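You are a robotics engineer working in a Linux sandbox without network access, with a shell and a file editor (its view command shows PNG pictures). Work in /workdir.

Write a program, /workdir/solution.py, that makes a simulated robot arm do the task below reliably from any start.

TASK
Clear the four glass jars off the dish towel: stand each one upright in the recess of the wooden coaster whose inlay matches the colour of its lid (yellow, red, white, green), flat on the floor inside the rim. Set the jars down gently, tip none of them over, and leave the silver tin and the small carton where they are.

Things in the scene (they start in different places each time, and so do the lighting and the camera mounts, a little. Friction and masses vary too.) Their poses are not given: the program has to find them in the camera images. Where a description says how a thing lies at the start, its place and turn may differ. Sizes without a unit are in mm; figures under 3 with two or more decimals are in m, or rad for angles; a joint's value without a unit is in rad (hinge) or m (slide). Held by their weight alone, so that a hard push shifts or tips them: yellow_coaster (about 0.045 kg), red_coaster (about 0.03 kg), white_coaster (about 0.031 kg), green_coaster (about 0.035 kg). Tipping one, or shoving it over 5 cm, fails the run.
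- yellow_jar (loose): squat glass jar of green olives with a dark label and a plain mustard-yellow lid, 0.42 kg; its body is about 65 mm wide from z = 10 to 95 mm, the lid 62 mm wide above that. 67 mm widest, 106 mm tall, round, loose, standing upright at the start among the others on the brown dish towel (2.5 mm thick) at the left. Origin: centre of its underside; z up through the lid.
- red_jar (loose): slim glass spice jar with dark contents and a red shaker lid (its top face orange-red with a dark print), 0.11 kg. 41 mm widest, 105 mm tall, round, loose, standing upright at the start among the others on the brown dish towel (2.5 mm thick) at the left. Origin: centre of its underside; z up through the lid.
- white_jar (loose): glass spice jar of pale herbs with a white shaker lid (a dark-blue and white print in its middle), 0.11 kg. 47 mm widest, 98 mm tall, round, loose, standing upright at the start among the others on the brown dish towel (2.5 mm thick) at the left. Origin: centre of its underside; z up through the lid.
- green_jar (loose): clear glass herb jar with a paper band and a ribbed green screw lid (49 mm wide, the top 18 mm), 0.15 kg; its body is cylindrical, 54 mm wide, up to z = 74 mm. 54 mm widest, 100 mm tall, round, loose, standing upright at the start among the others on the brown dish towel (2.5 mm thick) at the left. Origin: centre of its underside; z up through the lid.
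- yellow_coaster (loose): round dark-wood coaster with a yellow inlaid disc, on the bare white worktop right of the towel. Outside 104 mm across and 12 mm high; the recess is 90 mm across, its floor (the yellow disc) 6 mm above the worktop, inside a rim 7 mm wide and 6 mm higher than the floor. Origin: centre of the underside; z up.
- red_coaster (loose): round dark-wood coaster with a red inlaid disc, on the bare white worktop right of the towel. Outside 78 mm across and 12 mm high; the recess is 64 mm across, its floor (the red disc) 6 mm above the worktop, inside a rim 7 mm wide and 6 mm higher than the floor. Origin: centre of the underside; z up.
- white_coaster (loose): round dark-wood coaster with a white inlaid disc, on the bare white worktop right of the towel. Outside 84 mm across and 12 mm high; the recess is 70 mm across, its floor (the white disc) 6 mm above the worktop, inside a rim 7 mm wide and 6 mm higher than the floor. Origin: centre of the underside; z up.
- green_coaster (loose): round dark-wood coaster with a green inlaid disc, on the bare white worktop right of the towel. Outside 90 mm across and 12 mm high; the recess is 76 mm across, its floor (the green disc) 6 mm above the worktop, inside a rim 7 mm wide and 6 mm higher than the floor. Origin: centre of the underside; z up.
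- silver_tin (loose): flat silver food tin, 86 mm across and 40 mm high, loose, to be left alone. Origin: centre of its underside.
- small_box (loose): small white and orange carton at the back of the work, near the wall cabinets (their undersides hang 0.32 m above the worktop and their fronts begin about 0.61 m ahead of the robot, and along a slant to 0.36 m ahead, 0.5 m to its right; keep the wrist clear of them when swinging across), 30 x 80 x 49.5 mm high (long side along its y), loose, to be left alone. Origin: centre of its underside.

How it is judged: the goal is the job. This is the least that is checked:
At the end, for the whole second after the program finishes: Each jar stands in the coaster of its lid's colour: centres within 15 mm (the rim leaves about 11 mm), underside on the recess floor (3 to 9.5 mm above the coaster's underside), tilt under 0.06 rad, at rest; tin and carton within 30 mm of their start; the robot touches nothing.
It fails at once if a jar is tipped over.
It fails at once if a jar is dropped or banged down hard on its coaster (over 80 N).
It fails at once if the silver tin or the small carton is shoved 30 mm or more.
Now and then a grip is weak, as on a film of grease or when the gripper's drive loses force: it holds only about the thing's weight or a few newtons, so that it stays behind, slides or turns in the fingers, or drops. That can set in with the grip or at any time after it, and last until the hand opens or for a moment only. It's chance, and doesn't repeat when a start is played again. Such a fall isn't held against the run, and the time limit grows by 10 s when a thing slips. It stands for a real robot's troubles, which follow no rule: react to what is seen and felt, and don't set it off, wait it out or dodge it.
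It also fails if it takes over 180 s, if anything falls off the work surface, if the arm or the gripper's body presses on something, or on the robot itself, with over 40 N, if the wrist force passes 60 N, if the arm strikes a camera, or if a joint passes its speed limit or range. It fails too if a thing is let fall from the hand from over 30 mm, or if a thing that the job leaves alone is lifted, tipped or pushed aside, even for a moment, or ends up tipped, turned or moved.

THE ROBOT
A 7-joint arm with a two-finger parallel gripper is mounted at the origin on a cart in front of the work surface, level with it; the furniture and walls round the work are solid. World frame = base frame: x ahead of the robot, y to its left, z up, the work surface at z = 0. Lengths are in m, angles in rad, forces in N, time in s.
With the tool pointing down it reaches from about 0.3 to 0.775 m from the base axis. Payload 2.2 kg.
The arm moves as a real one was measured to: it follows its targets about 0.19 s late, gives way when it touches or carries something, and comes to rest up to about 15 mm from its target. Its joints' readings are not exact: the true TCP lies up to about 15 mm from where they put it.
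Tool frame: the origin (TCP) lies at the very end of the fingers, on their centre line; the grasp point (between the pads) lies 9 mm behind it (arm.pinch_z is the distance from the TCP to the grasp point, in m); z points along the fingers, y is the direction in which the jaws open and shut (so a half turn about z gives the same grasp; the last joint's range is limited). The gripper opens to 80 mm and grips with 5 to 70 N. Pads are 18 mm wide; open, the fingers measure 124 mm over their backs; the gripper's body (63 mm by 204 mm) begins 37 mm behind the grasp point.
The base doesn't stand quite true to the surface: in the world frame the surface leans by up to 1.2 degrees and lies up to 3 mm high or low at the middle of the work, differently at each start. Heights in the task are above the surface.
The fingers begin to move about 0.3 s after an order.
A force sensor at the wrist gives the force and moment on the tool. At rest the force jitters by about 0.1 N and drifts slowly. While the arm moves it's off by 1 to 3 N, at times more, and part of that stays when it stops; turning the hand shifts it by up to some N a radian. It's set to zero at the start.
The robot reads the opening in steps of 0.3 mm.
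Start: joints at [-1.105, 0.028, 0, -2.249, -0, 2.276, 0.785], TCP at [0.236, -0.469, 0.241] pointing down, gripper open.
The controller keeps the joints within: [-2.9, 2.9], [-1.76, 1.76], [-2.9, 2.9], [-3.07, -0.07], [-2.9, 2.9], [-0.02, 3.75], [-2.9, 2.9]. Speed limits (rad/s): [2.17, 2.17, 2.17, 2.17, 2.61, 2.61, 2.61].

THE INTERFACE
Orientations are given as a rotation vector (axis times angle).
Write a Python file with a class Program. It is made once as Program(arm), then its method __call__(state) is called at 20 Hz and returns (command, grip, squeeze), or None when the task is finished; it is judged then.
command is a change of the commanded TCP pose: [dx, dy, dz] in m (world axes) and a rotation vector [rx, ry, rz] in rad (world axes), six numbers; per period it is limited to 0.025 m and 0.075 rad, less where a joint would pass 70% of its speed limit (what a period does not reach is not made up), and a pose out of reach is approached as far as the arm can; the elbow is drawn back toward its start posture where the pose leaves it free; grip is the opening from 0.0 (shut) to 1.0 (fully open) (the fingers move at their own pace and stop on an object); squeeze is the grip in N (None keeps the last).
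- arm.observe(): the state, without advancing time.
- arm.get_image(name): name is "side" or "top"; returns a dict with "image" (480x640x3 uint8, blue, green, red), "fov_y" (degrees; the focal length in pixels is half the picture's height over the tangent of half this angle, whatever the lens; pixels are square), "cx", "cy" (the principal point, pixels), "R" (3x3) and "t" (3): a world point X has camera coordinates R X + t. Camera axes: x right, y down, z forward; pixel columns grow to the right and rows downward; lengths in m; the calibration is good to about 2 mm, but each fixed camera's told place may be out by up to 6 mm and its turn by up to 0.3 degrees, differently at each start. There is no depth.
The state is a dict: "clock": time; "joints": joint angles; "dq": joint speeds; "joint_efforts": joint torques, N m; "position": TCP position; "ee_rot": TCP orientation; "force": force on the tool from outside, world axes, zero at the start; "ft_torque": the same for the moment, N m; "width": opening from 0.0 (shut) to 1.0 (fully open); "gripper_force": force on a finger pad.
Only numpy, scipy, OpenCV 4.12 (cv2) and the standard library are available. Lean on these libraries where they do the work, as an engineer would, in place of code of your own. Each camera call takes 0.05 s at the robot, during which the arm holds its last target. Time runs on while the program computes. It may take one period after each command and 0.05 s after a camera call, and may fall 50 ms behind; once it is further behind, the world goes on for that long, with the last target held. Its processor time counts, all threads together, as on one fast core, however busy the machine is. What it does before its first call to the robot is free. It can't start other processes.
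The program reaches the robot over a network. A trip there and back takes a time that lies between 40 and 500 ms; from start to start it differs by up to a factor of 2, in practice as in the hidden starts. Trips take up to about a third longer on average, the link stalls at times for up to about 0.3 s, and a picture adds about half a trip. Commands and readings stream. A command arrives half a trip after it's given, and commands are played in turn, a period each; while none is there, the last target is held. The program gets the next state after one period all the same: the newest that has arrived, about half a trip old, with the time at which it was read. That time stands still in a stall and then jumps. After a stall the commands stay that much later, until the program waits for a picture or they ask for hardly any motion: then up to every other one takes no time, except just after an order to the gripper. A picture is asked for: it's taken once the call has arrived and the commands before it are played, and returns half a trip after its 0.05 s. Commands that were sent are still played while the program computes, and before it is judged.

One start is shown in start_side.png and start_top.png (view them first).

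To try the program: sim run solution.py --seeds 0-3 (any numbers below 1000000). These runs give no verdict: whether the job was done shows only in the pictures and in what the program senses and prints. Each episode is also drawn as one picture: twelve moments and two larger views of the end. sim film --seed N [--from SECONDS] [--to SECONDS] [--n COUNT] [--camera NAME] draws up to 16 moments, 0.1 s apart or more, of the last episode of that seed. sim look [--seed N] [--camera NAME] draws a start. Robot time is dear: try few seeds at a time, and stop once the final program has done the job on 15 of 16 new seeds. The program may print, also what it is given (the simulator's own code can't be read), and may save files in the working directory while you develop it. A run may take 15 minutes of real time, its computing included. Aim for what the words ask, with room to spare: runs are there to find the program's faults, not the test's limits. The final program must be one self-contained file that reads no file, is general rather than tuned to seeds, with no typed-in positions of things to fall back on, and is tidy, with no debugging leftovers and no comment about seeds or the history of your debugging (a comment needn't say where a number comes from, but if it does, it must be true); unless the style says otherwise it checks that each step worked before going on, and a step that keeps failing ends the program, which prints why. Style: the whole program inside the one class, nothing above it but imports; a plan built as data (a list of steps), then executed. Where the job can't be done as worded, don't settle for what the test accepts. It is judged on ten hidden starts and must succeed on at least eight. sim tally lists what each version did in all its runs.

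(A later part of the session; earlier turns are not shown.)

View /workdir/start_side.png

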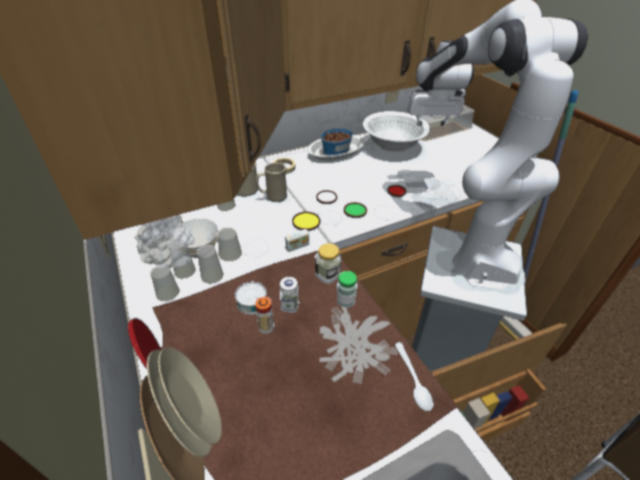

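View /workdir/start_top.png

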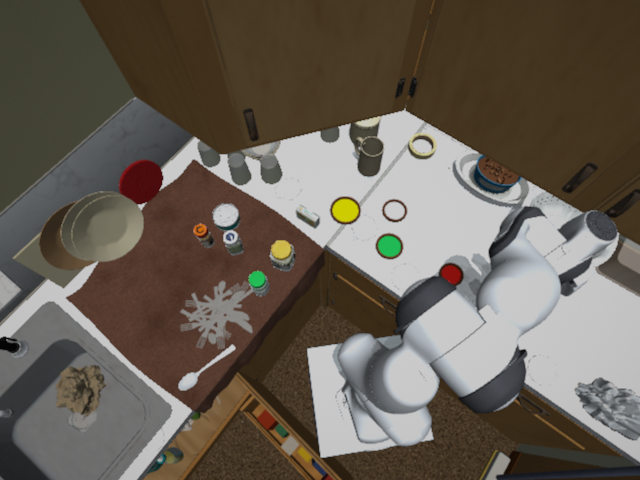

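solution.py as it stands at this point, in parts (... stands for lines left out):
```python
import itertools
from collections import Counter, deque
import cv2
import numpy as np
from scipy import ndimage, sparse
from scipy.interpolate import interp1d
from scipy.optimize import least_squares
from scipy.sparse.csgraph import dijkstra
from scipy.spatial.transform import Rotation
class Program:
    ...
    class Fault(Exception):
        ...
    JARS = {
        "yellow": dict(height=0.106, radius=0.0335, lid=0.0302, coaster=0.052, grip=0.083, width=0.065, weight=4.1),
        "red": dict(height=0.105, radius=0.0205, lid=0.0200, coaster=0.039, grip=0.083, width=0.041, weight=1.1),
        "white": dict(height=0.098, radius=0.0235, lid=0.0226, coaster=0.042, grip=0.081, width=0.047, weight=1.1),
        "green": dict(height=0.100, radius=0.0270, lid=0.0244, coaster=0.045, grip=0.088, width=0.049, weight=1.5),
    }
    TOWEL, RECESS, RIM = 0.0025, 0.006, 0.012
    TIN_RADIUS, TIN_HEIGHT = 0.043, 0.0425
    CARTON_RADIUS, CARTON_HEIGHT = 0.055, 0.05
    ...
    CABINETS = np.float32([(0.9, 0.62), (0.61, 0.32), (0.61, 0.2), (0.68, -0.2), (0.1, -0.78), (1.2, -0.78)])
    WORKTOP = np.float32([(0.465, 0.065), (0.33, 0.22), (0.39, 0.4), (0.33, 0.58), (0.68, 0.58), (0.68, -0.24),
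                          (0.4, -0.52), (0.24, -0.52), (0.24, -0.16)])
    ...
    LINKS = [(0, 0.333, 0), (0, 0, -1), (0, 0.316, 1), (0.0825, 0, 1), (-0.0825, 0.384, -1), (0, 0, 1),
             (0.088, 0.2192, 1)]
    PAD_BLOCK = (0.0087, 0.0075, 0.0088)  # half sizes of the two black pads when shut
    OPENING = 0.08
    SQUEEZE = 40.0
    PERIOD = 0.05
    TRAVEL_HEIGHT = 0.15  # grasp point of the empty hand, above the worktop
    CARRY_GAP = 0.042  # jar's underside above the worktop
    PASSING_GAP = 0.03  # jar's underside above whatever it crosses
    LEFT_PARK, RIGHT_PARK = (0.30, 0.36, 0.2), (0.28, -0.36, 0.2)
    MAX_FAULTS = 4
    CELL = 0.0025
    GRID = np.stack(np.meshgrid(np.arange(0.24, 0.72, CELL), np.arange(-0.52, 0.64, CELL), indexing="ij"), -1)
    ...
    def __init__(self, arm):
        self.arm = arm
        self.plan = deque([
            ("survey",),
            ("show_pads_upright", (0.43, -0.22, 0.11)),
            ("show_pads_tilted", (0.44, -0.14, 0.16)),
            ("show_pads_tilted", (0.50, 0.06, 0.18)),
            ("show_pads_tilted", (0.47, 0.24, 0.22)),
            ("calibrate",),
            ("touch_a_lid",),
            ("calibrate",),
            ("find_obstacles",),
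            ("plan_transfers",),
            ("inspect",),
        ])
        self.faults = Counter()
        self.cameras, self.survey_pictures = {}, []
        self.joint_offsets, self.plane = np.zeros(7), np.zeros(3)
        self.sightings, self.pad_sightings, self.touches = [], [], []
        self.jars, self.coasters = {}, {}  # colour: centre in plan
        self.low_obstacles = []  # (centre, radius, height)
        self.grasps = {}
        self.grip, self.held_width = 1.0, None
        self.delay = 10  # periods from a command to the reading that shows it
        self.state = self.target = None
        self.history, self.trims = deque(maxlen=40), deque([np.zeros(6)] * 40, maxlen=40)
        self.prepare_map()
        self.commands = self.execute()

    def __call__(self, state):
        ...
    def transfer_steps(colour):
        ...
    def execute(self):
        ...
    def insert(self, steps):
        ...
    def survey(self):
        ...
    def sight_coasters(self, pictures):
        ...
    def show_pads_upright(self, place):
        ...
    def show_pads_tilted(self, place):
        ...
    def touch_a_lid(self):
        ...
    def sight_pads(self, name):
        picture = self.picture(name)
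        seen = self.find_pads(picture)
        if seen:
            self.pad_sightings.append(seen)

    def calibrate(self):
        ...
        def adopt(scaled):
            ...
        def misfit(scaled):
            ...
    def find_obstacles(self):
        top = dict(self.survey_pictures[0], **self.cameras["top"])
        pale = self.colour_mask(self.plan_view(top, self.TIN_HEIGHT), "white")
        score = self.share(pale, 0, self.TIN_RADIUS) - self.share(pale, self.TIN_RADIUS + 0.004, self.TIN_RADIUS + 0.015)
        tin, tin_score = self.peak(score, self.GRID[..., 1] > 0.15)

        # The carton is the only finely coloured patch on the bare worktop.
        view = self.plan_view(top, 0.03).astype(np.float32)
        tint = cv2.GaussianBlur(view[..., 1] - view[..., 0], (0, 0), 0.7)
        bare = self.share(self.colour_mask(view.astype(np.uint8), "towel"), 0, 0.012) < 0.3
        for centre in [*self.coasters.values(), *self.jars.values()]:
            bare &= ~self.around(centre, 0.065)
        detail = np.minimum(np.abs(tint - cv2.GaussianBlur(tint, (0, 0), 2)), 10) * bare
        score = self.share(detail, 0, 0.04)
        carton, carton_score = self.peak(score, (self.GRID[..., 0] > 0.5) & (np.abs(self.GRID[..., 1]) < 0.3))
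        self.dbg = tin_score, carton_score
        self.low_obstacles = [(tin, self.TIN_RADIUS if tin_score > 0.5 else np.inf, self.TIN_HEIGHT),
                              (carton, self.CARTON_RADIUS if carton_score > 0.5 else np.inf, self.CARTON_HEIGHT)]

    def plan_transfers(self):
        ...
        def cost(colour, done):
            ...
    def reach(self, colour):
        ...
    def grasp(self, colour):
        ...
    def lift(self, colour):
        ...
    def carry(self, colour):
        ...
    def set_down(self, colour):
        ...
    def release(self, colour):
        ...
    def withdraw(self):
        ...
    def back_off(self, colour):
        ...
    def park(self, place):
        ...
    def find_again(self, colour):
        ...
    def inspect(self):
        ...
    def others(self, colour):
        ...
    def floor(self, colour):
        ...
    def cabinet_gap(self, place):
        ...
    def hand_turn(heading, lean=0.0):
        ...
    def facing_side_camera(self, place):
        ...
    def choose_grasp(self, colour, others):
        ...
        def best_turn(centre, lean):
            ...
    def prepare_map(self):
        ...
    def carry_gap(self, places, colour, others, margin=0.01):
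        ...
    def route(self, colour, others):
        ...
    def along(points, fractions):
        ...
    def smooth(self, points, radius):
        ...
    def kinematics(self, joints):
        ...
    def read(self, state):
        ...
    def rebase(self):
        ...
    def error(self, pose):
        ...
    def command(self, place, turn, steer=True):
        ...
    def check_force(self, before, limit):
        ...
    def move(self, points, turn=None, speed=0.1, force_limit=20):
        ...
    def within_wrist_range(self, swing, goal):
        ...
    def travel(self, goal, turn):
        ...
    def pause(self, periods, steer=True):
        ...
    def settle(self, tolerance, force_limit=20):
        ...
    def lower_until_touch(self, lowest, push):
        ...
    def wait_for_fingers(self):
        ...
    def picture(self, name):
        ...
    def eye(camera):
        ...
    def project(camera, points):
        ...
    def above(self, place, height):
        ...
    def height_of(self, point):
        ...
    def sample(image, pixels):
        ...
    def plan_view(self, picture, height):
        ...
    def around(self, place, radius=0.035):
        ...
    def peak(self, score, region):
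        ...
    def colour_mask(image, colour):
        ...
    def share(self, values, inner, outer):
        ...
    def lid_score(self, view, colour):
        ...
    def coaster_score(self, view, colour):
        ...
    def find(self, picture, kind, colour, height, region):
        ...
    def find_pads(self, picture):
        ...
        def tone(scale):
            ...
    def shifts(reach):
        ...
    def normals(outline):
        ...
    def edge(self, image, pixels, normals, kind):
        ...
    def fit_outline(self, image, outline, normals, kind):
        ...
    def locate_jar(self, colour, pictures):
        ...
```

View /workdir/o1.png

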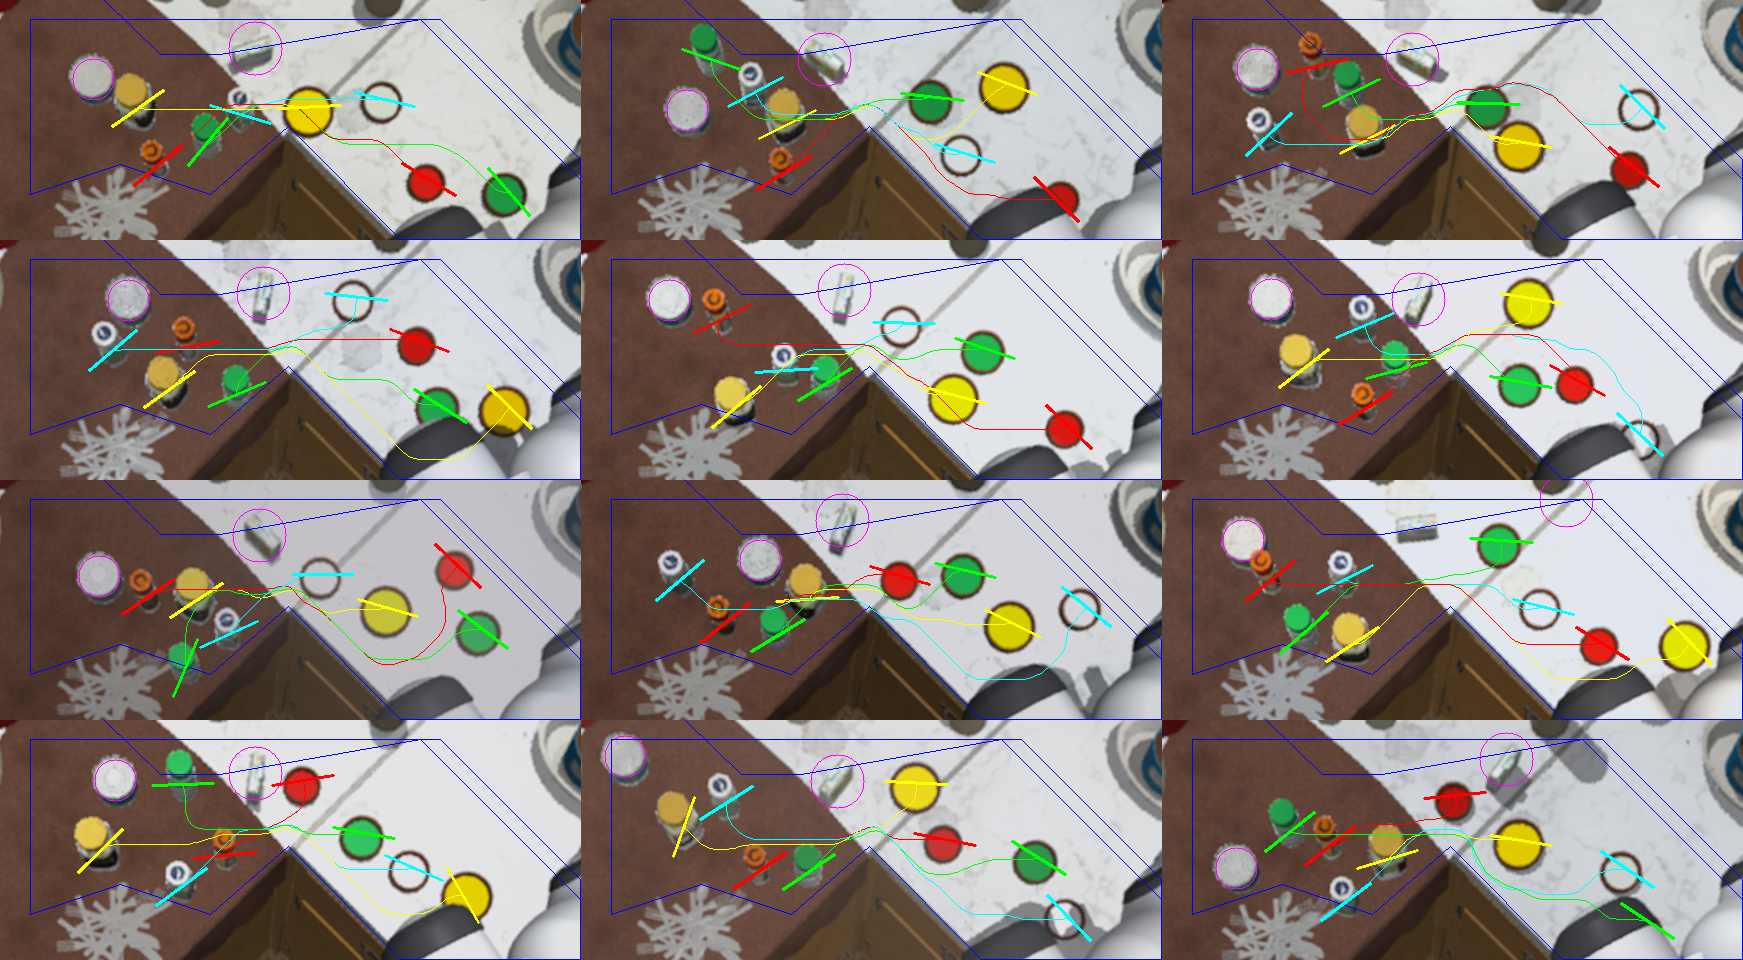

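```bash
cd /workdir; python3 - <<'E'
s=open('solution.py').read()
s=s.replace('''0, 0.012) < 0.3
''','''0, 0.012) < 0.3
        bare &= self.GRID[..., 0] < self.WORKTOP[:, 0].max()
''')
open('solution.py','w').write(s)
E
python3 off.py | grep '\['; cat > go.sh <<'E'
cat solution.py wrap.py > dev.py; sim run dev.py --seeds $1
E
sh go.sh 0-1
```

```text
16 [0.98 1.11] ['white', 'green', 'red', 'yellow'] 0.38
15 [0.9 2.2] ['yellow', 'red', 'white', 'green'] 0.38
16 [0.95 2.55] ['yellow', 'white', 'red', 'green'] 0.38
15 [0.94 1.49] ['green', 'red', 'yellow', 'white'] 0.39
16 [0.96 1.78] ['green', 'white', 'red', 'yellow'] 0.36
15 [0.92 2.61] ['green', 'white', 'red', 'yellow'] 0.27
16 [0.96 1.69] ['yellow', 'red', 'green', 'white'] 0.36
16 [0.98 1.48] ['yellow', 'green', 'red', 'white'] 0.26
16 [0.9  2.23] ['yellow', 'white', 'green', 'red'] 0.43
15 [0.98 1.62] ['red', 'white', 'yellow', 'green'] 0.33
16 [0.93 2.08] ['green', 'red', 'yellow', 'white'] 0.31
15 [0.97 1.32] ['yellow', 'white', 'red', 'green'] 0.34
seed 0: ran (128.46 s, 1.12 s of it while the program computed)
  peaks (forces smoothed over 0.04 s; joint_speed as a share of its limit): {'wrist_N': 7.22, 'joint_speed': 0.7}
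  printed:
    0.0-0.7 survey  
    11.8-11.8 calibrate delay 10 pads 7 things 15 [ 3.1  7.   3.5 -5.3 -0.1  2.3 -0.   1.1 -6.1 10.2] 
    11.8-19.8 touch_a_lid  
    19.8-19.8 calibrate delay 10 pads 9 things 17 [ 3.5  9.2  5.5 -3.6  5.7 -2.8  0.   0.7 -3.6 10.2] 
    19.8-19.8 find_obstacles  (np.float32(0.9008941), np.float32(2.1766508))
    19.8-19.8 plan_transfers  
    19.8-25.4 reach yellow err [ 0.   0.  -0.7 -0.6 -0.9 -1.8] w 80.0 F [-1.7 -0.9 -0.2] gcost 0.00 h 0.083 
    25.4-29.9 grasp yellow err [0. 0. 0. 0. 0. 0.] w 65.4 F [-1.4 -0.9 -0.6] 
    29.9-32.6 lift yellow  
    32.6-38.3 carry yellow err [-1.2 -1.   0.5 -9.8  4.1  5.9] w 65.4 F [-0.8 -0.1 -4.4] 
    38.3-41.9 set_down yellow F [-1.8  0.5  1.9] d [ 1.8 -0.9 -0.1] 
    41.9-44.5 release yellow  
    44.5-49.1 reach red err [ 0.5  0.3 -0.1 -1.8  3.2 -0.4] w 80.0 F [-1.7 -1.   0.1] gcost 0.00 h 0.083 
    49.1-52.3 grasp red err [0. 0. 0. 0. 0. 0.] w 40.0 F [-1.8 -1.2 -0.2] 
    52.3-54.8 lift red  
    54.8-61.5 carry red err [ 0.2 -1.1 -0.5 -4.8  3.9 -1.3] w 40.0 F [-0.3  0.3 -1.2] 
    61.5-64.5 set_down red F [-1.   0.3  2. ] d [ 0.8 -1.  -0.7] 
    64.5-67.2 release red  
    67.2-71.9 reach white err [-0.5  0.5  1.3  8.6 -3.1 -4. ] w 80.0 F [-1.6 -1.4 -0.1] gcost 0.00 h 0.081 
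    71.9-75.0 grasp white err [0. 0. 0. 0. 0. 0.] w 45.3 F [-2.1 -1.2  0.9] 
    75.0-77.4 lift white  
    77.4-82.8 carry white err [-0.7 -0.6 -2.8 -2.6  7.7 -2. ] w 45.3 F [-1.  -0.3 -0.9] 
    82.8-85.8 set_down white F [-1.6  0.1  2.4] d [-1.7  0.1  0.1] 
    85.8-88.7 release white  
    95 s, reach green: the hand stays 5 mm from its target
    94.8-97.6 back_off green  
    97.6-102.0 find_again green  
    102.0-107.5 reach green err [ 0.7  0.6 -1.1  5.4 -6.7  0.3] w 80.0 F [-1.3 -0.6  0. ] gcost 0.25 h 0.089 
    107.5-110.3 grasp green err [0. 0. 0. 0. 0. 0.] w 47.8 F [-1.5 -0.4 -0.3] 
    110.3-112.7 lift green  
    112.7-117.8 carry green err [ 0.9 -0.   0.1 -1.4 -5.8 -0.1] w 47.8 F [-1.2 -0.4 -1.3] 
    117.8-121.0 set_down green F [-1.9 -0.2  2.5] d [ 0.9 -0.2 -0.2] 
    121.0-123.7 release green  
    123.7-126.9 inspect {'yellow': [4.4, 0.7], 'red': [-3.0, 2.4], 'white': None, 'green': [1.1, 1.6]} 
    /workdir/data/r_1799223710915.pkl
seed 1: ran (155.96 s, 0.96 s of it while the program computed)
  peaks (forces smoothed over 0.04 s; joint_speed as a share of its limit): {'wrist_N': 6.23, 'joint_speed': 0.7}
  printed:
    0.0-0.6 survey  
    10.6-10.6 calibrate delay 8 pads 7 things 16 [  1.6   1.9   1.7  -7.5   3.8 -19.2   0.   -0.6  -9.2  -2.7] 
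    10.6-18.0 touch_a_lid  
    18.0-18.0 calibrate delay 8 pads 9 things 18 [  1.7   4.    2.6  -4.2   8.1 -11.1  -0.   -0.3  -9.   -2.5] 
    18.0-18.0 find_obstacles  (np.float32(0.9783673), np.float32(1.1356361))
    18.0-18.0 plan_transfers  
    18.0-22.9 reach white err [ 0.5 -0.4 -1.7 -3.3 -2.2  1.4] w 80.0 F [0.6 1.  0.3] gcost 0.01 h 0.081 
    22.9-26.9 grasp white err [0. 0. 0. 0. 0. 0.] w 45.3 F [-0.   0.6  1.6] 
    26.9-29.3 lift white  
    29.3-32.6 carry white err [ 1.1 -0.1 -0.5  2.   0.1 -5.4] w 45.3 F [ 0.4  0.9 -1. ] 
    32.6-35.6 set_down white F [0.2 0.8 1.9] d [2.  0.4 0.4] 
    35.6-38.2 release white  
    38.2-41.8 reach green err [-0.   0.7  0.7  5.2  4.  -3.8] w 80.0 F [-0.4  1.4  0.7] gcost 0.01 h 0.088 
    41.8-44.5 grasp green err [0. 0. 0. 0. 0. 0.] w 47.8 F [0.3 1.4 0.1] 
    44.5-46.8 lift green  
    46.8-52.9 carry green err [-0.8 -1.3  0.1 -4.2  6.5  3.9] w 47.8 F [ 0.   0.5 -1.2] 
    52.9-55.9 set_down green F [-0.3  1.1  2.1] d [ 1.2 -1.6  0.5] 
    55.9-58.4 release green  
    58.4-64.7 reach red err [-1.2 -1.3  2.5 -0.6 -3.2 -0.1] w 80.0 F [0.3 1.4 0.3] gcost 0.00 h 0.083 
    64.7-69.1 grasp red err [0. 0. 0. 0. 0. 0.] w 40.0 F [0.2 1.2 0.5] 
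    69.1-71.4 lift red  
    71.4-77.8 carry red err [ 1.2 -1.  -0.  -2.7  2.9 -1.5] w 40.0 F [ 0.2  0.5 -1.2] 
    77.8-80.7 set_down red F [-0.3  0.6  1.9] d [ 0.6 -1.2 -0.6] 
    80.7-83.4 release red  
    83.4-88.7 reach yellow err [-0.8 -0.8  2.3  3.4 -8.5  0.4] w 80.0 F [0.2 1.6 0.2] gcost 0.00 h 0.083 
    93 s, grasp yellow: the fingers closed to 76 mm
    93.0-95.7 back_off yellow  
    95.7-99.4 find_again yellow  
    99.4-104.3 reach yellow err [-0.8  0.6 -0.2  9.4  0.2 -3.6] w 80.0 F [-0.   1.6  0.3] gcost 0.00 h 0.083 
    107 s, grasp yellow: the fingers closed to 75 mm
    107.4-110.2 back_off yellow  
    110.2-113.9 find_again yellow  
    113.9-118.8 reach yellow err [-0.6  0.7 -0.4  8.7  0.2 -3.4] w 80.0 F [0.2 1.3 0.2] gcost 0.00 h 0.083 
    122 s, grasp yellow: the fingers closed to 75 mm
    122.4-125.3 back_off yellow  
    125.3-129.1 find_again yellow  
    129.1-134.0 reach yellow err [-0.6  0.7 -0.4  9.5  0.2 -3.7] w 80.0 F [0.2 1.4 0. ] gcost 0.00 h 0.083 
    134.0-137.9 grasp yellow err [0. 0. 0. 0. 0. 0.] w 64.4 F [0.5 1.  1.1] 
    140 s, lift yellow: the jar slipped out of the fingers
    139.6-142.3 back_off yellow  
    142.3-146.0 find_again yellow  
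    146.0-151.2 reach yellow err [-1.   0.3 -0.3  6.4  2.4 -3.5] w 80.0 F [0.2 1.5 0.6] gcost 0.00 h 0.083 
    154 s, grasp yellow: the fingers closed to 75 mm
    Stopping: the job is not done.
    /workdir/data/r_1799223790464.pkl
seed 0 drawn, picture: /workdir/pics/film_16_0.png
seed 1 drawn, picture: /workdir/pics/film_16_1.png
2 run
```

View /workdir/pics/film_16_1.png

```bash
cd /workdir; cat > lg.py <<'E'
import pickle,glob,sys,numpy as np,cv2
from scipy.spatial.transform import Rotation
np.set_printoptions(precision=1,suppress=True,linewidth=170)
def load(k):
    return pickle.load(open(sorted(glob.glob('data/r_*.pkl'))[int(k)],'rb'))
if __name__=='__main__':
    d=load(sys.argv[1]);a,b=map(float,sys.argv[2:4]);st=int(sys.argv[4]) if len(sys.argv)>4 else 1
    for l in d['log'][::st]:
        if a<=l['clock']<=b: print('%.2f'%l['clock'],l['step'][0],l['pos']*1000,(l['pos']-l['tgt'])*1000,'w %.1f gf %.1f'%(l['width']*80,l['gripper_force']),l['force'],l['ft_torque']*100)
E
python3 lg.py -1 90.5 94 3; python3 lg.py -1 136 140.5 2; echo; python3 lg.py -2 90 95 3
python3 - <<'E'
from lg import *
T=[]
for k in(-2,-1):
    d=load(k);P=[p for p in d['pics'][2:]];n=len(d['sightings']);r=d['fun']
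    print(r[:2*n].reshape(-1,2).T,r[2*n:2*n+18].reshape(-1,2).T,r[2*n+18:2*n+41],sep='\n')
    for s in d['pad_sightings']:
        p=[p for p in P if p['name']==s['camera'] and np.allclose(p['st']['joints'],s['joints'])][0]
        im=cv2.resize(cv2.getRectSubPix(p['image'],(25,25),tuple(s['pixel'])),None,fx=8,fy=8,interpolation=cv2.INTER_CUBIC)
        for q in (s['outline']-s['pixel'])*8+99.5: cv2.circle(im,tuple(np.round(q).astype(int)),1,(255,0,255),-1)
        cv2.putText(im,'%.2f %.2f'%(s['score'],s['quality']),(2,12),0,.45,(0,0,255));T.append(im)
p=d['pics'][-2:]
A=np.vstack([np.hstack(T[:9]),np.hstack(T[9:])])
B=np.hstack([cv2.resize(q['image'][140:340,180:405],None,fx=4,fy=4,interpolation=cv2.INTER_CUBIC) for q in p])
cv2.imwrite('o1.png',np.vstack([A,B]))
E
```

View /workdir/o1.png

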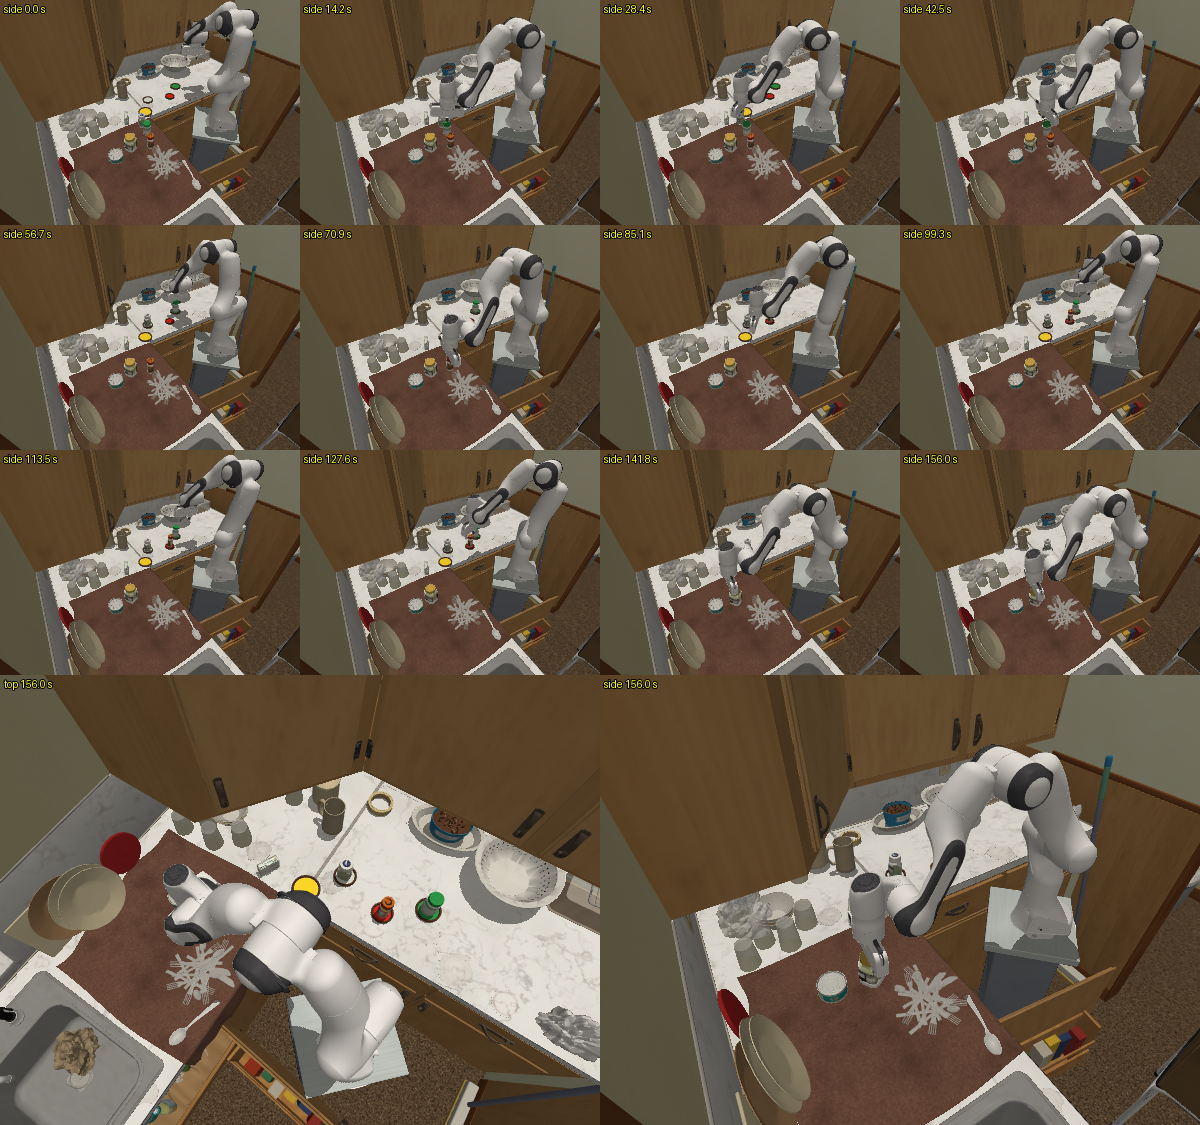

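```text
90.59 grasp [509.4 357.8  90.3] [ 0.4 -1.2  5.9] w 80.0 gf 0.4 [0.4 1.1 1.4] [-11.5  -6.8   2.6]
90.73 grasp [509.5 357.7  89.8] [ 0.5 -1.3  5.5] w 80.0 gf 0.5 [0.5 1.1 1.4] [-12.2  -6.    2.3]
90.88 grasp [509.5 357.7  89.8] [ 0.5 -1.3  5.4] w 80.0 gf 0.6 [0.6 1.  1.6] [-15.8  -5.9   2.1]
91.03 grasp [509.4 357.7  89.7] [ 0.5 -1.3  5.4] w 80.0 gf 0.7 [0.6 0.9 1.9] [-17.5  -7.6   2.6]
91.19 grasp [509.4 357.8  89.7] [ 0.5 -1.2  5.4] w 80.0 gf 0.8 [0.6 0.6 2.4] [-21.9  -8.4   2.1]
91.33 grasp [509.4 357.8  89.7] [ 0.5 -1.2  5.3] w 80.0 gf 0.9 [0.4 0.6 2.6] [-24.4  -8.5   1.1]
91.48 grasp [509.4 357.8  89.5] [ 0.5 -1.2  5.2] w 80.0 gf 1.0 [0.8 0.7 2.9] [-29.6  -8.8   0.6]
91.64 grasp [509.5 357.8  89.3] [ 0.5 -1.2  5. ] w 80.0 gf 1.1 [0.6 0.5 3.4] [-33.9 -10.8   0.4]
91.77 grasp [509.6 357.7  89. ] [ 0.6 -1.3  4.7] w 80.0 gf 1.3 [0.7 0.4 3.6] [-37.1 -12.8   1.1]
91.93 grasp [509.4 357.7  87.8] [ 0.4 -1.4  3.5] w 80.0 gf 0.5 [1.  0.9 1.6] [-20.4 -13.7   2.2]
92.09 grasp [508.3 357.9  83.8] [-0.6 -1.1 -0.6] w 80.0 gf 0.5 [1.2 0.7 0.7] [-20.  -13.8   2.5]
92.22 grasp [507.8 358.   81.5] [-1.2 -1.  -2.8] w 80.0 gf 0.5 [0.6 0.8 1. ] [-19.3 -13.8   3.4]
92.38 grasp [507.5 358.1  80.7] [-1.5 -0.9 -3.7] w 80.0 gf 0.5 [0.8 0.7 1.2] [-20.1 -14.4   2.9]
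92.54 grasp [507.4 358.2  80.5] [-1.6 -0.8 -3.8] w 80.0 gf 0.5 [0.9 0.6 1.3] [-21.7 -14.3   3. ]
92.67 grasp [507.4 358.2  80.5] [-1.6 -0.8 -3.8] w 80.0 gf 0.5 [0.8 0.6 1.3] [-21.3 -13.9   2.5]
92.83 grasp [507.4 358.2  80.5] [-1.6 -0.8 -3.8] w 75.9 gf 40.0 [0.7 0.5 1.6] [-30.9 -16.2   1.3]
92.97 back_off [507.4 358.2  80.5] [-1.6 -0.8 -3.8] w 75.9 gf 40.0 [0.8 0.3 2.2] [-28.8 -10.2   2.2]
93.14 back_off [507.4 358.2  80.5] [-1.6 -0.8 -3.8] w 75.9 gf 40.0 [0.7 0.2 2.6] [-31.8  -6.5   2.6]
93.26 back_off [507.4 358.2  80.5] [-1.6 -0.8 -3.8] w 75.9 gf 40.0 [0.3 0.2 2.9] [-33.3  -5.2   2.4]
93.44 back_off [507.4 358.2  80.5] [-1.6 -0.8 -3.9] w 75.9 gf 40.0 [0.1 0.1 3.4] [-36.   -1.7   2.5]
93.59 back_off [507.4 358.2  80.5] [-1.6 -0.8 -3.9] w 75.9 gf 40.0 [0.2 0.  3.8] [-37.6   1.9   1.8]
93.72 back_off [507.4 358.2  80.5] [-1.6 -0.8 -3.9] w 75.9 gf 40.0 [ 0.1 -0.1  4.2] [-40.1   3.8   1.5]
93.88 back_off [507.4 358.2  80.5] [-1.6 -0.8 -3.9] w 76.2 gf 23.0 [-0.3  0.1  4. ] [-36.6   6.3  -2.1]
136.07 grasp [502.2 368.2  88. ] [ 2.  -1.4  3.6] w 80.0 gf 0.4 [0.4 1.  0.6] [-16.2 -12.6   3.7]
136.17 grasp [501.9 368.2  86.7] [ 1.7 -1.5  2.4] w 80.0 gf 0.4 [0.8 0.8 0.9] [-16.3 -13.1   2.8]
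136.23 grasp [501.7 368.2  86.3] [ 1.5 -1.5  1.9] w 80.0 gf 0.4 [0.7 1.  1. ] [-17.1 -13.6   2.5]
136.36 grasp [501.6 368.2  86.1] [ 1.4 -1.4  1.7] w 80.0 gf 0.5 [0.8 0.6 1.3] [-22.  -12.1   2.3]
136.46 grasp [501.5 368.3  86. ] [ 1.3 -1.3  1.7] w 80.0 gf 0.5 [0.8 0.7 1.4] [-22.2 -12.1   2.7]
136.53 grasp [501.4 368.5  86. ] [ 1.2 -1.2  1.6] w 80.0 gf 0.5 [0.9 0.6 1.1] [-22.9 -12.5   2.2]
136.67 grasp [501.1 368.8  85.8] [ 0.9 -0.8  1.4] w 80.0 gf 0.5 [0.8 0.8 1.1] [-20.1 -12.3   4. ]
136.77 grasp [500.7 369.   85.5] [ 0.5 -0.6  1.1] w 80.0 gf 0.5 [0.6 0.7 1. ] [-19.7 -12.3   3.5]
136.86 grasp [500.5 369.2  85.2] [ 0.3 -0.5  0.8] w 80.0 gf 0.5 [0.6 1.  0.8] [-20.2 -12.1   3. ]
136.97 grasp [500.3 369.3  85.1] [ 0.1 -0.3  0.7] w 80.0 gf 0.5 [0.8 0.7 1.2] [-20.9 -12.5   3. ]
137.05 grasp [500.2 369.4  85.1] [ 0.  -0.2  0.7] w 80.0 gf 0.5 [0.7 0.8 1.3] [-22.6 -12.1   2.1]
137.15 grasp [500.1 369.5  85. ] [-0.1 -0.1  0.6] w 80.0 gf 0.5 [0.7 0.7 1.1] [-21.7 -13.1   3.1]
137.27 grasp [500.  369.6  84.7] [-0.2 -0.   0.4] w 80.0 gf 0.5 [0.8 0.8 1.4] [-20.2 -12.8   3.2]
137.37 grasp [499.9 369.7  84.6] [-0.3  0.1  0.2] w 80.0 gf 0.5 [0.8 0.7 1.4] [-19.7 -12.5   3.4]
137.47 grasp [500.  369.6  84.5] [-0.2 -0.1  0.1] w 75.9 gf 0.5 [0.8 0.7 1.1] [-23.8 -11.5   2.3]
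137.57 grasp [500.  369.6  84.5] [-0.2  0.   0.1] w 74.2 gf 39.6 [0.5 0.7 2.2] [-29.5 -11.3   1.9]
137.66 grasp [500.  369.7  84.5] [-0.2  0.   0.1] w 73.4 gf 39.6 [0.6 1.3 0.4] [-2.8 -3.3 32.8]
137.77 grasp [499.3 370.3  83.9] [-0.9  0.7 -0.5] w 64.4 gf 17.3 [0.7 1.  2. ] [-18.6  -7.8   1.5]
137.86 lift [499.3 370.4  83.9] [-0.  0. -0.] w 64.4 gf 16.5 [0.5 1.  1.1] [-8.3 -4.5  3.9]
137.93 lift [499.3 370.4  83.9] [-0.   0.  -0.8] w 64.4 gf 16.5 [0.4 0.9 1.5] [-13.   -4.    4.1]
138.06 lift [499.3 370.4  83.9] [-0.1  0.1 -3.5] w 64.4 gf 16.5 [0.1 0.7 2. ] [-14.5  -1.9   3.6]
138.17 lift [499.3 370.4  83.9] [-0.2  0.2 -8.4] w 64.4 gf 16.5 [0.4 0.9 2. ] [-15.2  -1.3   3.6]
138.27 lift [499.3 370.4  83.9] [ -0.3   0.3 -14.6] w 64.4 gf 16.5 [0.4 1.  2.2] [-15.1  -0.8   4. ]
138.37 lift [499.3 370.4  83.9] [ -0.4   0.4 -21. ] w 64.4 gf 16.5 [0.5 0.9 1.9] [-15.2  -0.9   2.9]
138.46 lift [499.3 370.4  83.9] [ -0.6   0.5 -27.5] w 64.4 gf 16.5 [0.5 0.7 2.1] [-14.2  -1.5   1.9]
138.55 lift [499.3 370.4  83.9] [ -0.7   0.6 -33.7] w 64.4 gf 16.5 [0.2 1.  1.9] [-13.8  -3.2   2.4]
138.66 lift [499.4 370.4  83.9] [ -0.8   0.7 -38.5] w 64.4 gf 16.5 [-0.1  0.6  0.7] [-21.5   8.7   2.4]
138.76 lift [499.4 370.6  84.1] [ -0.8   0.9 -41. ] w 64.4 gf 16.5 [ 0.1  1.1 -1.5] [-12.5   0.4   1.7]
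138.86 lift [499.9 371.   85.5] [ -0.3   1.4 -40.3] w 64.4 gf 16.5 [ 0.2  1.2 -2. ] [-12.5   2.6   2.3]
138.97 lift [501.4 372.1  90.3] [  1.2   2.5 -35.7] w 62.9 gf 16.7 [0.1 0.3 4.7] [-20.9   3.7   5.9]
138.97 lift [501.4 372.1  90.3] [  1.2   2.5 -35.7] w 62.9 gf 16.7 [0.1 0.3 4.7] [-20.9   3.7   5.9]
139.16 lift [504.6 374.4 105.9] [  4.4   4.8 -20. ] w 61.1 gf 16.5 [ 0.5  1.2 -1.6] [-11.9  -0.1   2.1]
139.22 lift [504.8 374.5 109. ] [  4.6   4.9 -16.9] w 61.1 gf 16.5 [ 0.3  1.1 -1.6] [-7.9 -0.3  2.3]
139.34 lift [505.2 374.7 112.7] [  5.    5.  -13.2] w 60.6 gf 16.5 [ 0.8  1.4 -1.1] [-1.  -6.2  2.5]
139.47 lift [505.3 374.8 114.4] [  5.1   5.2 -11.5] w 60.1 gf 16.5 [ 0.9  1.8 -0.3] [ 3.5 -8.7  2.7]
139.54 lift [505.5 375.1 115.1] [  5.3   5.5 -10.8] w 56.6 gf 8.5 [3.5 3.9 1.5] [ 55.3 -64.3  -0.6]
139.67 back_off [505.  374.9 116.4] [ 4.8  5.2 -9.5] w 31.7 gf 0.0 [0.2 1.8 0.4] [-2.2  3.8  1.3]
139.75 back_off [504.3 374.5 116.5] [ 4.1  4.8 -9.4] w 15.1 gf 2.6 [ 2.5  3.6 -0.7] [ 43.  -54.2  -1.7]
139.86 back_off [503.9 374.  116.6] [ 3.7  4.4 -9.4] w 1.8 gf 0.3 [0.7 2.  0.2] [ 4.3 -6.4  2.4]
139.93 back_off [503.6 373.6 116.6] [ 3.4  4.  -9.3] w 0.5 gf 0.3 [0.7 2.3 0.1] [ 5.8 -6.3  2.8]
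140.07 back_off [502.7 372.6 117.5] [ 2.5  3.  -8.4] w 0.5 gf 0.2 [ 0.4  1.6 -0.1] [ 3.9 -3.8  2.9]
140.16 back_off [502.3 372.2 118.6] [ 2.1  2.5 -7.3] w 0.5 gf 0.2 [ 0.8  1.8 -0.2] [ 4.5 -2.8  2.7]
140.26 back_off [502.3 372.1 119.6] [ 2.1  2.4 -6.3] w 0.5 gf 0.2 [ 0.5  2.  -0.2] [ 5.  -4.7  1.8]
140.35 back_off [502.3 372.1 120.1] [ 2.1  2.5 -5.8] w 0.5 gf 0.2 [ 0.7  1.9 -0.2] [ 5.6 -4.6  1.7]
140.43 back_off [502.3 372.2 120.2] [ 2.1  2.5 -5.7] w 0.5 gf 0.2 [ 0.6  1.8 -0.2] [ 5.  -4.4  2.6]

90.04 reach [446.6  16.1 149.3] [ -60.  -215.6   -3.3] w 80.0 gf 0.0 [-1.4  1.3 -0. ] [ 5.3 11.7  2. ]
90.18 reach [459.4  57.1 152.3] [ -47.6 -221.7   -0.8] w 80.0 gf 0.0 [-1.7  0.1 -0.5] [ 3.  14.4  1.5]
90.33 reach [473.1  97.1 153.6] [ -38.9 -228.1   -0.1] w 80.0 gf 0.0 [-2.5 -1.1 -1.1] [ 1.3 16.   2. ]
90.48 reach [487.1 143.  153.8] [ -61.2 -211.3    0.1] w 80.0 gf 0.0 [-2.  -0.3  0.2] [-1.6  7.8  2. ]
90.64 reach [491.3 191.9 152.3] [ -89.2 -183.2   -1.5] w 80.0 gf 0.0 [-1.6 -0.8 -0.4] [-0.5 13.4  1.9]
90.79 reach [490.1 239.2 152.1] [-103.6 -144.3   -1.6] w 80.0 gf 0.0 [-1.5 -0.7  0.1] [-0.1 17.1  1.7]
90.94 reach [488.9 285.6 153.7] [-105.9  -98.6    0. ] w 80.0 gf 0.0 [-2.  -0.3 -0.7] [-0.9 23.2  0.4]
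91.08 reach [497.3 325.5 157.4] [-97.4 -58.8   5.7] w 80.0 gf 0.0 [-2.6 -0.1 -0.4] [ 9.4 36.6  3. ]
91.23 reach [527.4 353.1 161.6] [-67.3 -31.2  16.1] w 80.0 gf 0.0 [-1.7 -0.   0.7] [ 5.2 21.   1.5]
91.38 reach [557.8 367.5 159.5] [-36.9 -16.8  22.2] w 80.0 gf 0.0 [0.7 0.5 0.5] [3.6 9.1 2.3]
91.54 reach [576.3 374.8 151.2] [-18.5  -9.5  21.3] w 80.0 gf 0.0 [-0.4 -0.5 -0.4] [-0.7 13.5  2. ]
91.69 reach [580.2 377.2 146.4] [-14.6  -7.1  19.9] w 80.0 gf 0.0 [-1.4 -0.3 -0. ] [-0.7 19.6  1.7]
91.83 reach [580.3 377.7 144.6] [-14.4  -6.6  18.3] w 80.0 gf 0.0 [-1.1 -0.6  0.2] [-0.1 21.6  1.7]
91.97 reach [580.  376.5 140.9] [-14.8  -7.8  14.7] w 80.0 gf 0.0 [-1.8 -0.2 -0.2] [ 1.1 23.5  0.7]
92.12 reach [581.3 374.8 135.9] [-13.4  -9.4   9.7] w 80.0 gf 0.0 [-1.5 -0.5 -0.2] [-0.4 22.7  1.4]
92.13 reach [581.6 374.8 135.4] [-13.2  -9.4   9.1] w 80.0 gf 0.0 [-1.5 -0.7  0.1] [-0.1 23.   1.7]
92.41 reach [586.6 378.5 127.9] [-8.1 -5.8  1.7] w 80.0 gf 0.0 [-1.7 -0.2 -0.6] [ 1.9 22.9  1.8]
92.41 reach [586.6 378.5 127.9] [-8.1 -5.8  1.7] w 80.0 gf 0.0 [-1.7 -0.2 -0.6] [ 1.9 22.9  1.8]
92.72 reach [592.7 381.3 127. ] [-2.  -3.   0.8] w 80.0 gf 0.0 [-1.4 -0.7 -0.3] [-0.9 23.2  0.8]
92.87 reach [595.1 382.8 127.4] [ 0.4 -1.5  1.2] w 80.0 gf 0.0 [-1.3 -0.6 -0.1] [-1.2 22.1  1. ]
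92.98 reach [596.8 384.5 127.5] [2.1 0.2 1.2] w 80.0 gf 0.0 [-1.5 -0.5  0.1] [-1.  22.   0.7]
93.19 reach [598.4 386.1 126.4] [3.7 1.8 0.1] w 80.0 gf 0.0 [-1.2 -0.4 -0.3] [-2.2 23.4  0.6]
93.34 reach [599.2 386.3 125.8] [ 4.5  2.  -0.4] w 80.0 gf 0.0 [-1.3 -0.7 -0.1] [-1.8 22.3  1.6]
93.47 reach [599.3 386.3 125.7] [ 4.6  2.1 -0.5] w 80.0 gf 0.0 [-1.3 -0.4 -0.3] [-2.1 23.1  2. ]
93.63 reach [599.  386.8 125.6] [ 4.2  2.5 -0.7] w 80.0 gf 0.0 [-1.4 -0.6 -0.3] [-2.5 23.3  0.8]
93.77 reach [598.7 387.  125.5] [ 4.   2.7 -0.8] w 80.0 gf 0.0 [-1.5 -0.5 -0.2] [-2.1 22.5  2.1]
93.93 reach [598.7 386.9 125.3] [ 4.   2.6 -0.9] w 80.0 gf 0.0 [-1.6 -0.5 -0. ] [-2.8 23.   1.5]
94.05 reach [598.7 386.8 125.3] [ 4.   2.5 -1. ] w 80.0 gf 0.0 [-1.4 -0.5 -0.1] [-2.4 23.1  1.1]
94.18 reach [598.6 386.9 125.2] [ 3.9  2.6 -1.1] w 80.0 gf 0.0 [-1.2 -0.8  0. ] [-2.5 23.1  1.1]
94.39 reach [598.4 387.1 125.1] [ 3.7  2.8 -1.2] w 80.0 gf 0.0 [-1.4 -0.6 -0. ] [-2.  21.7  1.2]
94.54 reach [598.5 386.9 125. ] [ 3.7  2.7 -1.2] w 80.0 gf 0.0 [-1.5 -0.5 -0.1] [-2.5 22.6  1.9]
94.68 reach [598.5 386.8 125. ] [ 3.8  2.6 -1.3] w 80.0 gf 0.0 [-1.4 -0.3 -0.2] [-1.9 22.7  1.1]
94.84 back_off [598.5 386.9 124.9] [ 3.7  2.6 -1.3] w 80.0 gf 0.0 [-1.5 -0.5  0.1] [-1.8 22.3  1.7]
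94.97 back_off [598.3 386.8 124.8] [ 3.6  2.5 -1.5] w 80.0 gf 0.0 [-1.4 -0.5 -0.1] [-1.6 22.6  1.4]
[[ 0.3 -0.9  0.2  0.2 -0.   0.4  0.   0.2 -0.   0.3  0.   0.3  0.1 -0.2  0.2  0.  -0.1]
 [ 1.  -0.1 -0.3  0.3 -0.5  0.2 -0.4  0.2 -0.1  0.2 -0.3 -0.2  0.6 -0.2 -0.2 -0.2  0. ]]
[[ 1.2 -0.1 -0.2 -0.9  0.7  1.   0.7 -0.7 -1.3]
 [ 0.3  0.3 -0.6 -0.1  0.4  0.5 -1.3  1.6  0.5]]
[-0.4  0.4  0.3  0.9 -0.8 -0.6 -0.5 -1.   0.6 -0.8  0.4  0.3  0.7  0.6  1.5  0.9 -0.6  0.9 -0.5  0.   0.4 -0.3  0.8]
[[ 0.5 -0.2  0.4 -0.4 -0.2  0.  -0.9  2.  -0.1  0.4  0.1  0.  -0.1  0.4  0.1  0.1 -0.1  0.1]
 [ 0.   0.5  0.3  0.3  0.1 -0.3 -1.6 -0.3 -0.4  0.1 -0.1  0.4 -0.2 -0.1 -0.1  0.6 -0.1 -0.1]]
[[-2.9 -0.1  1.5 -0.3  0.7 -0.   0.1 -0.  -0.2]
 [-0.   0.6  1.   0.6 -0.  -2.  -1.1  2.1  0.6]]
[-0.2  0.1  0.1 -0.   0.4  0.1  0.2 -0.  -0.5  0.3 -1.1 -0.9 -0.   0.3  0.7  0.4 -0.7  1.4 -1.8 -0.  -0.2 -0.8 -0.2]
```

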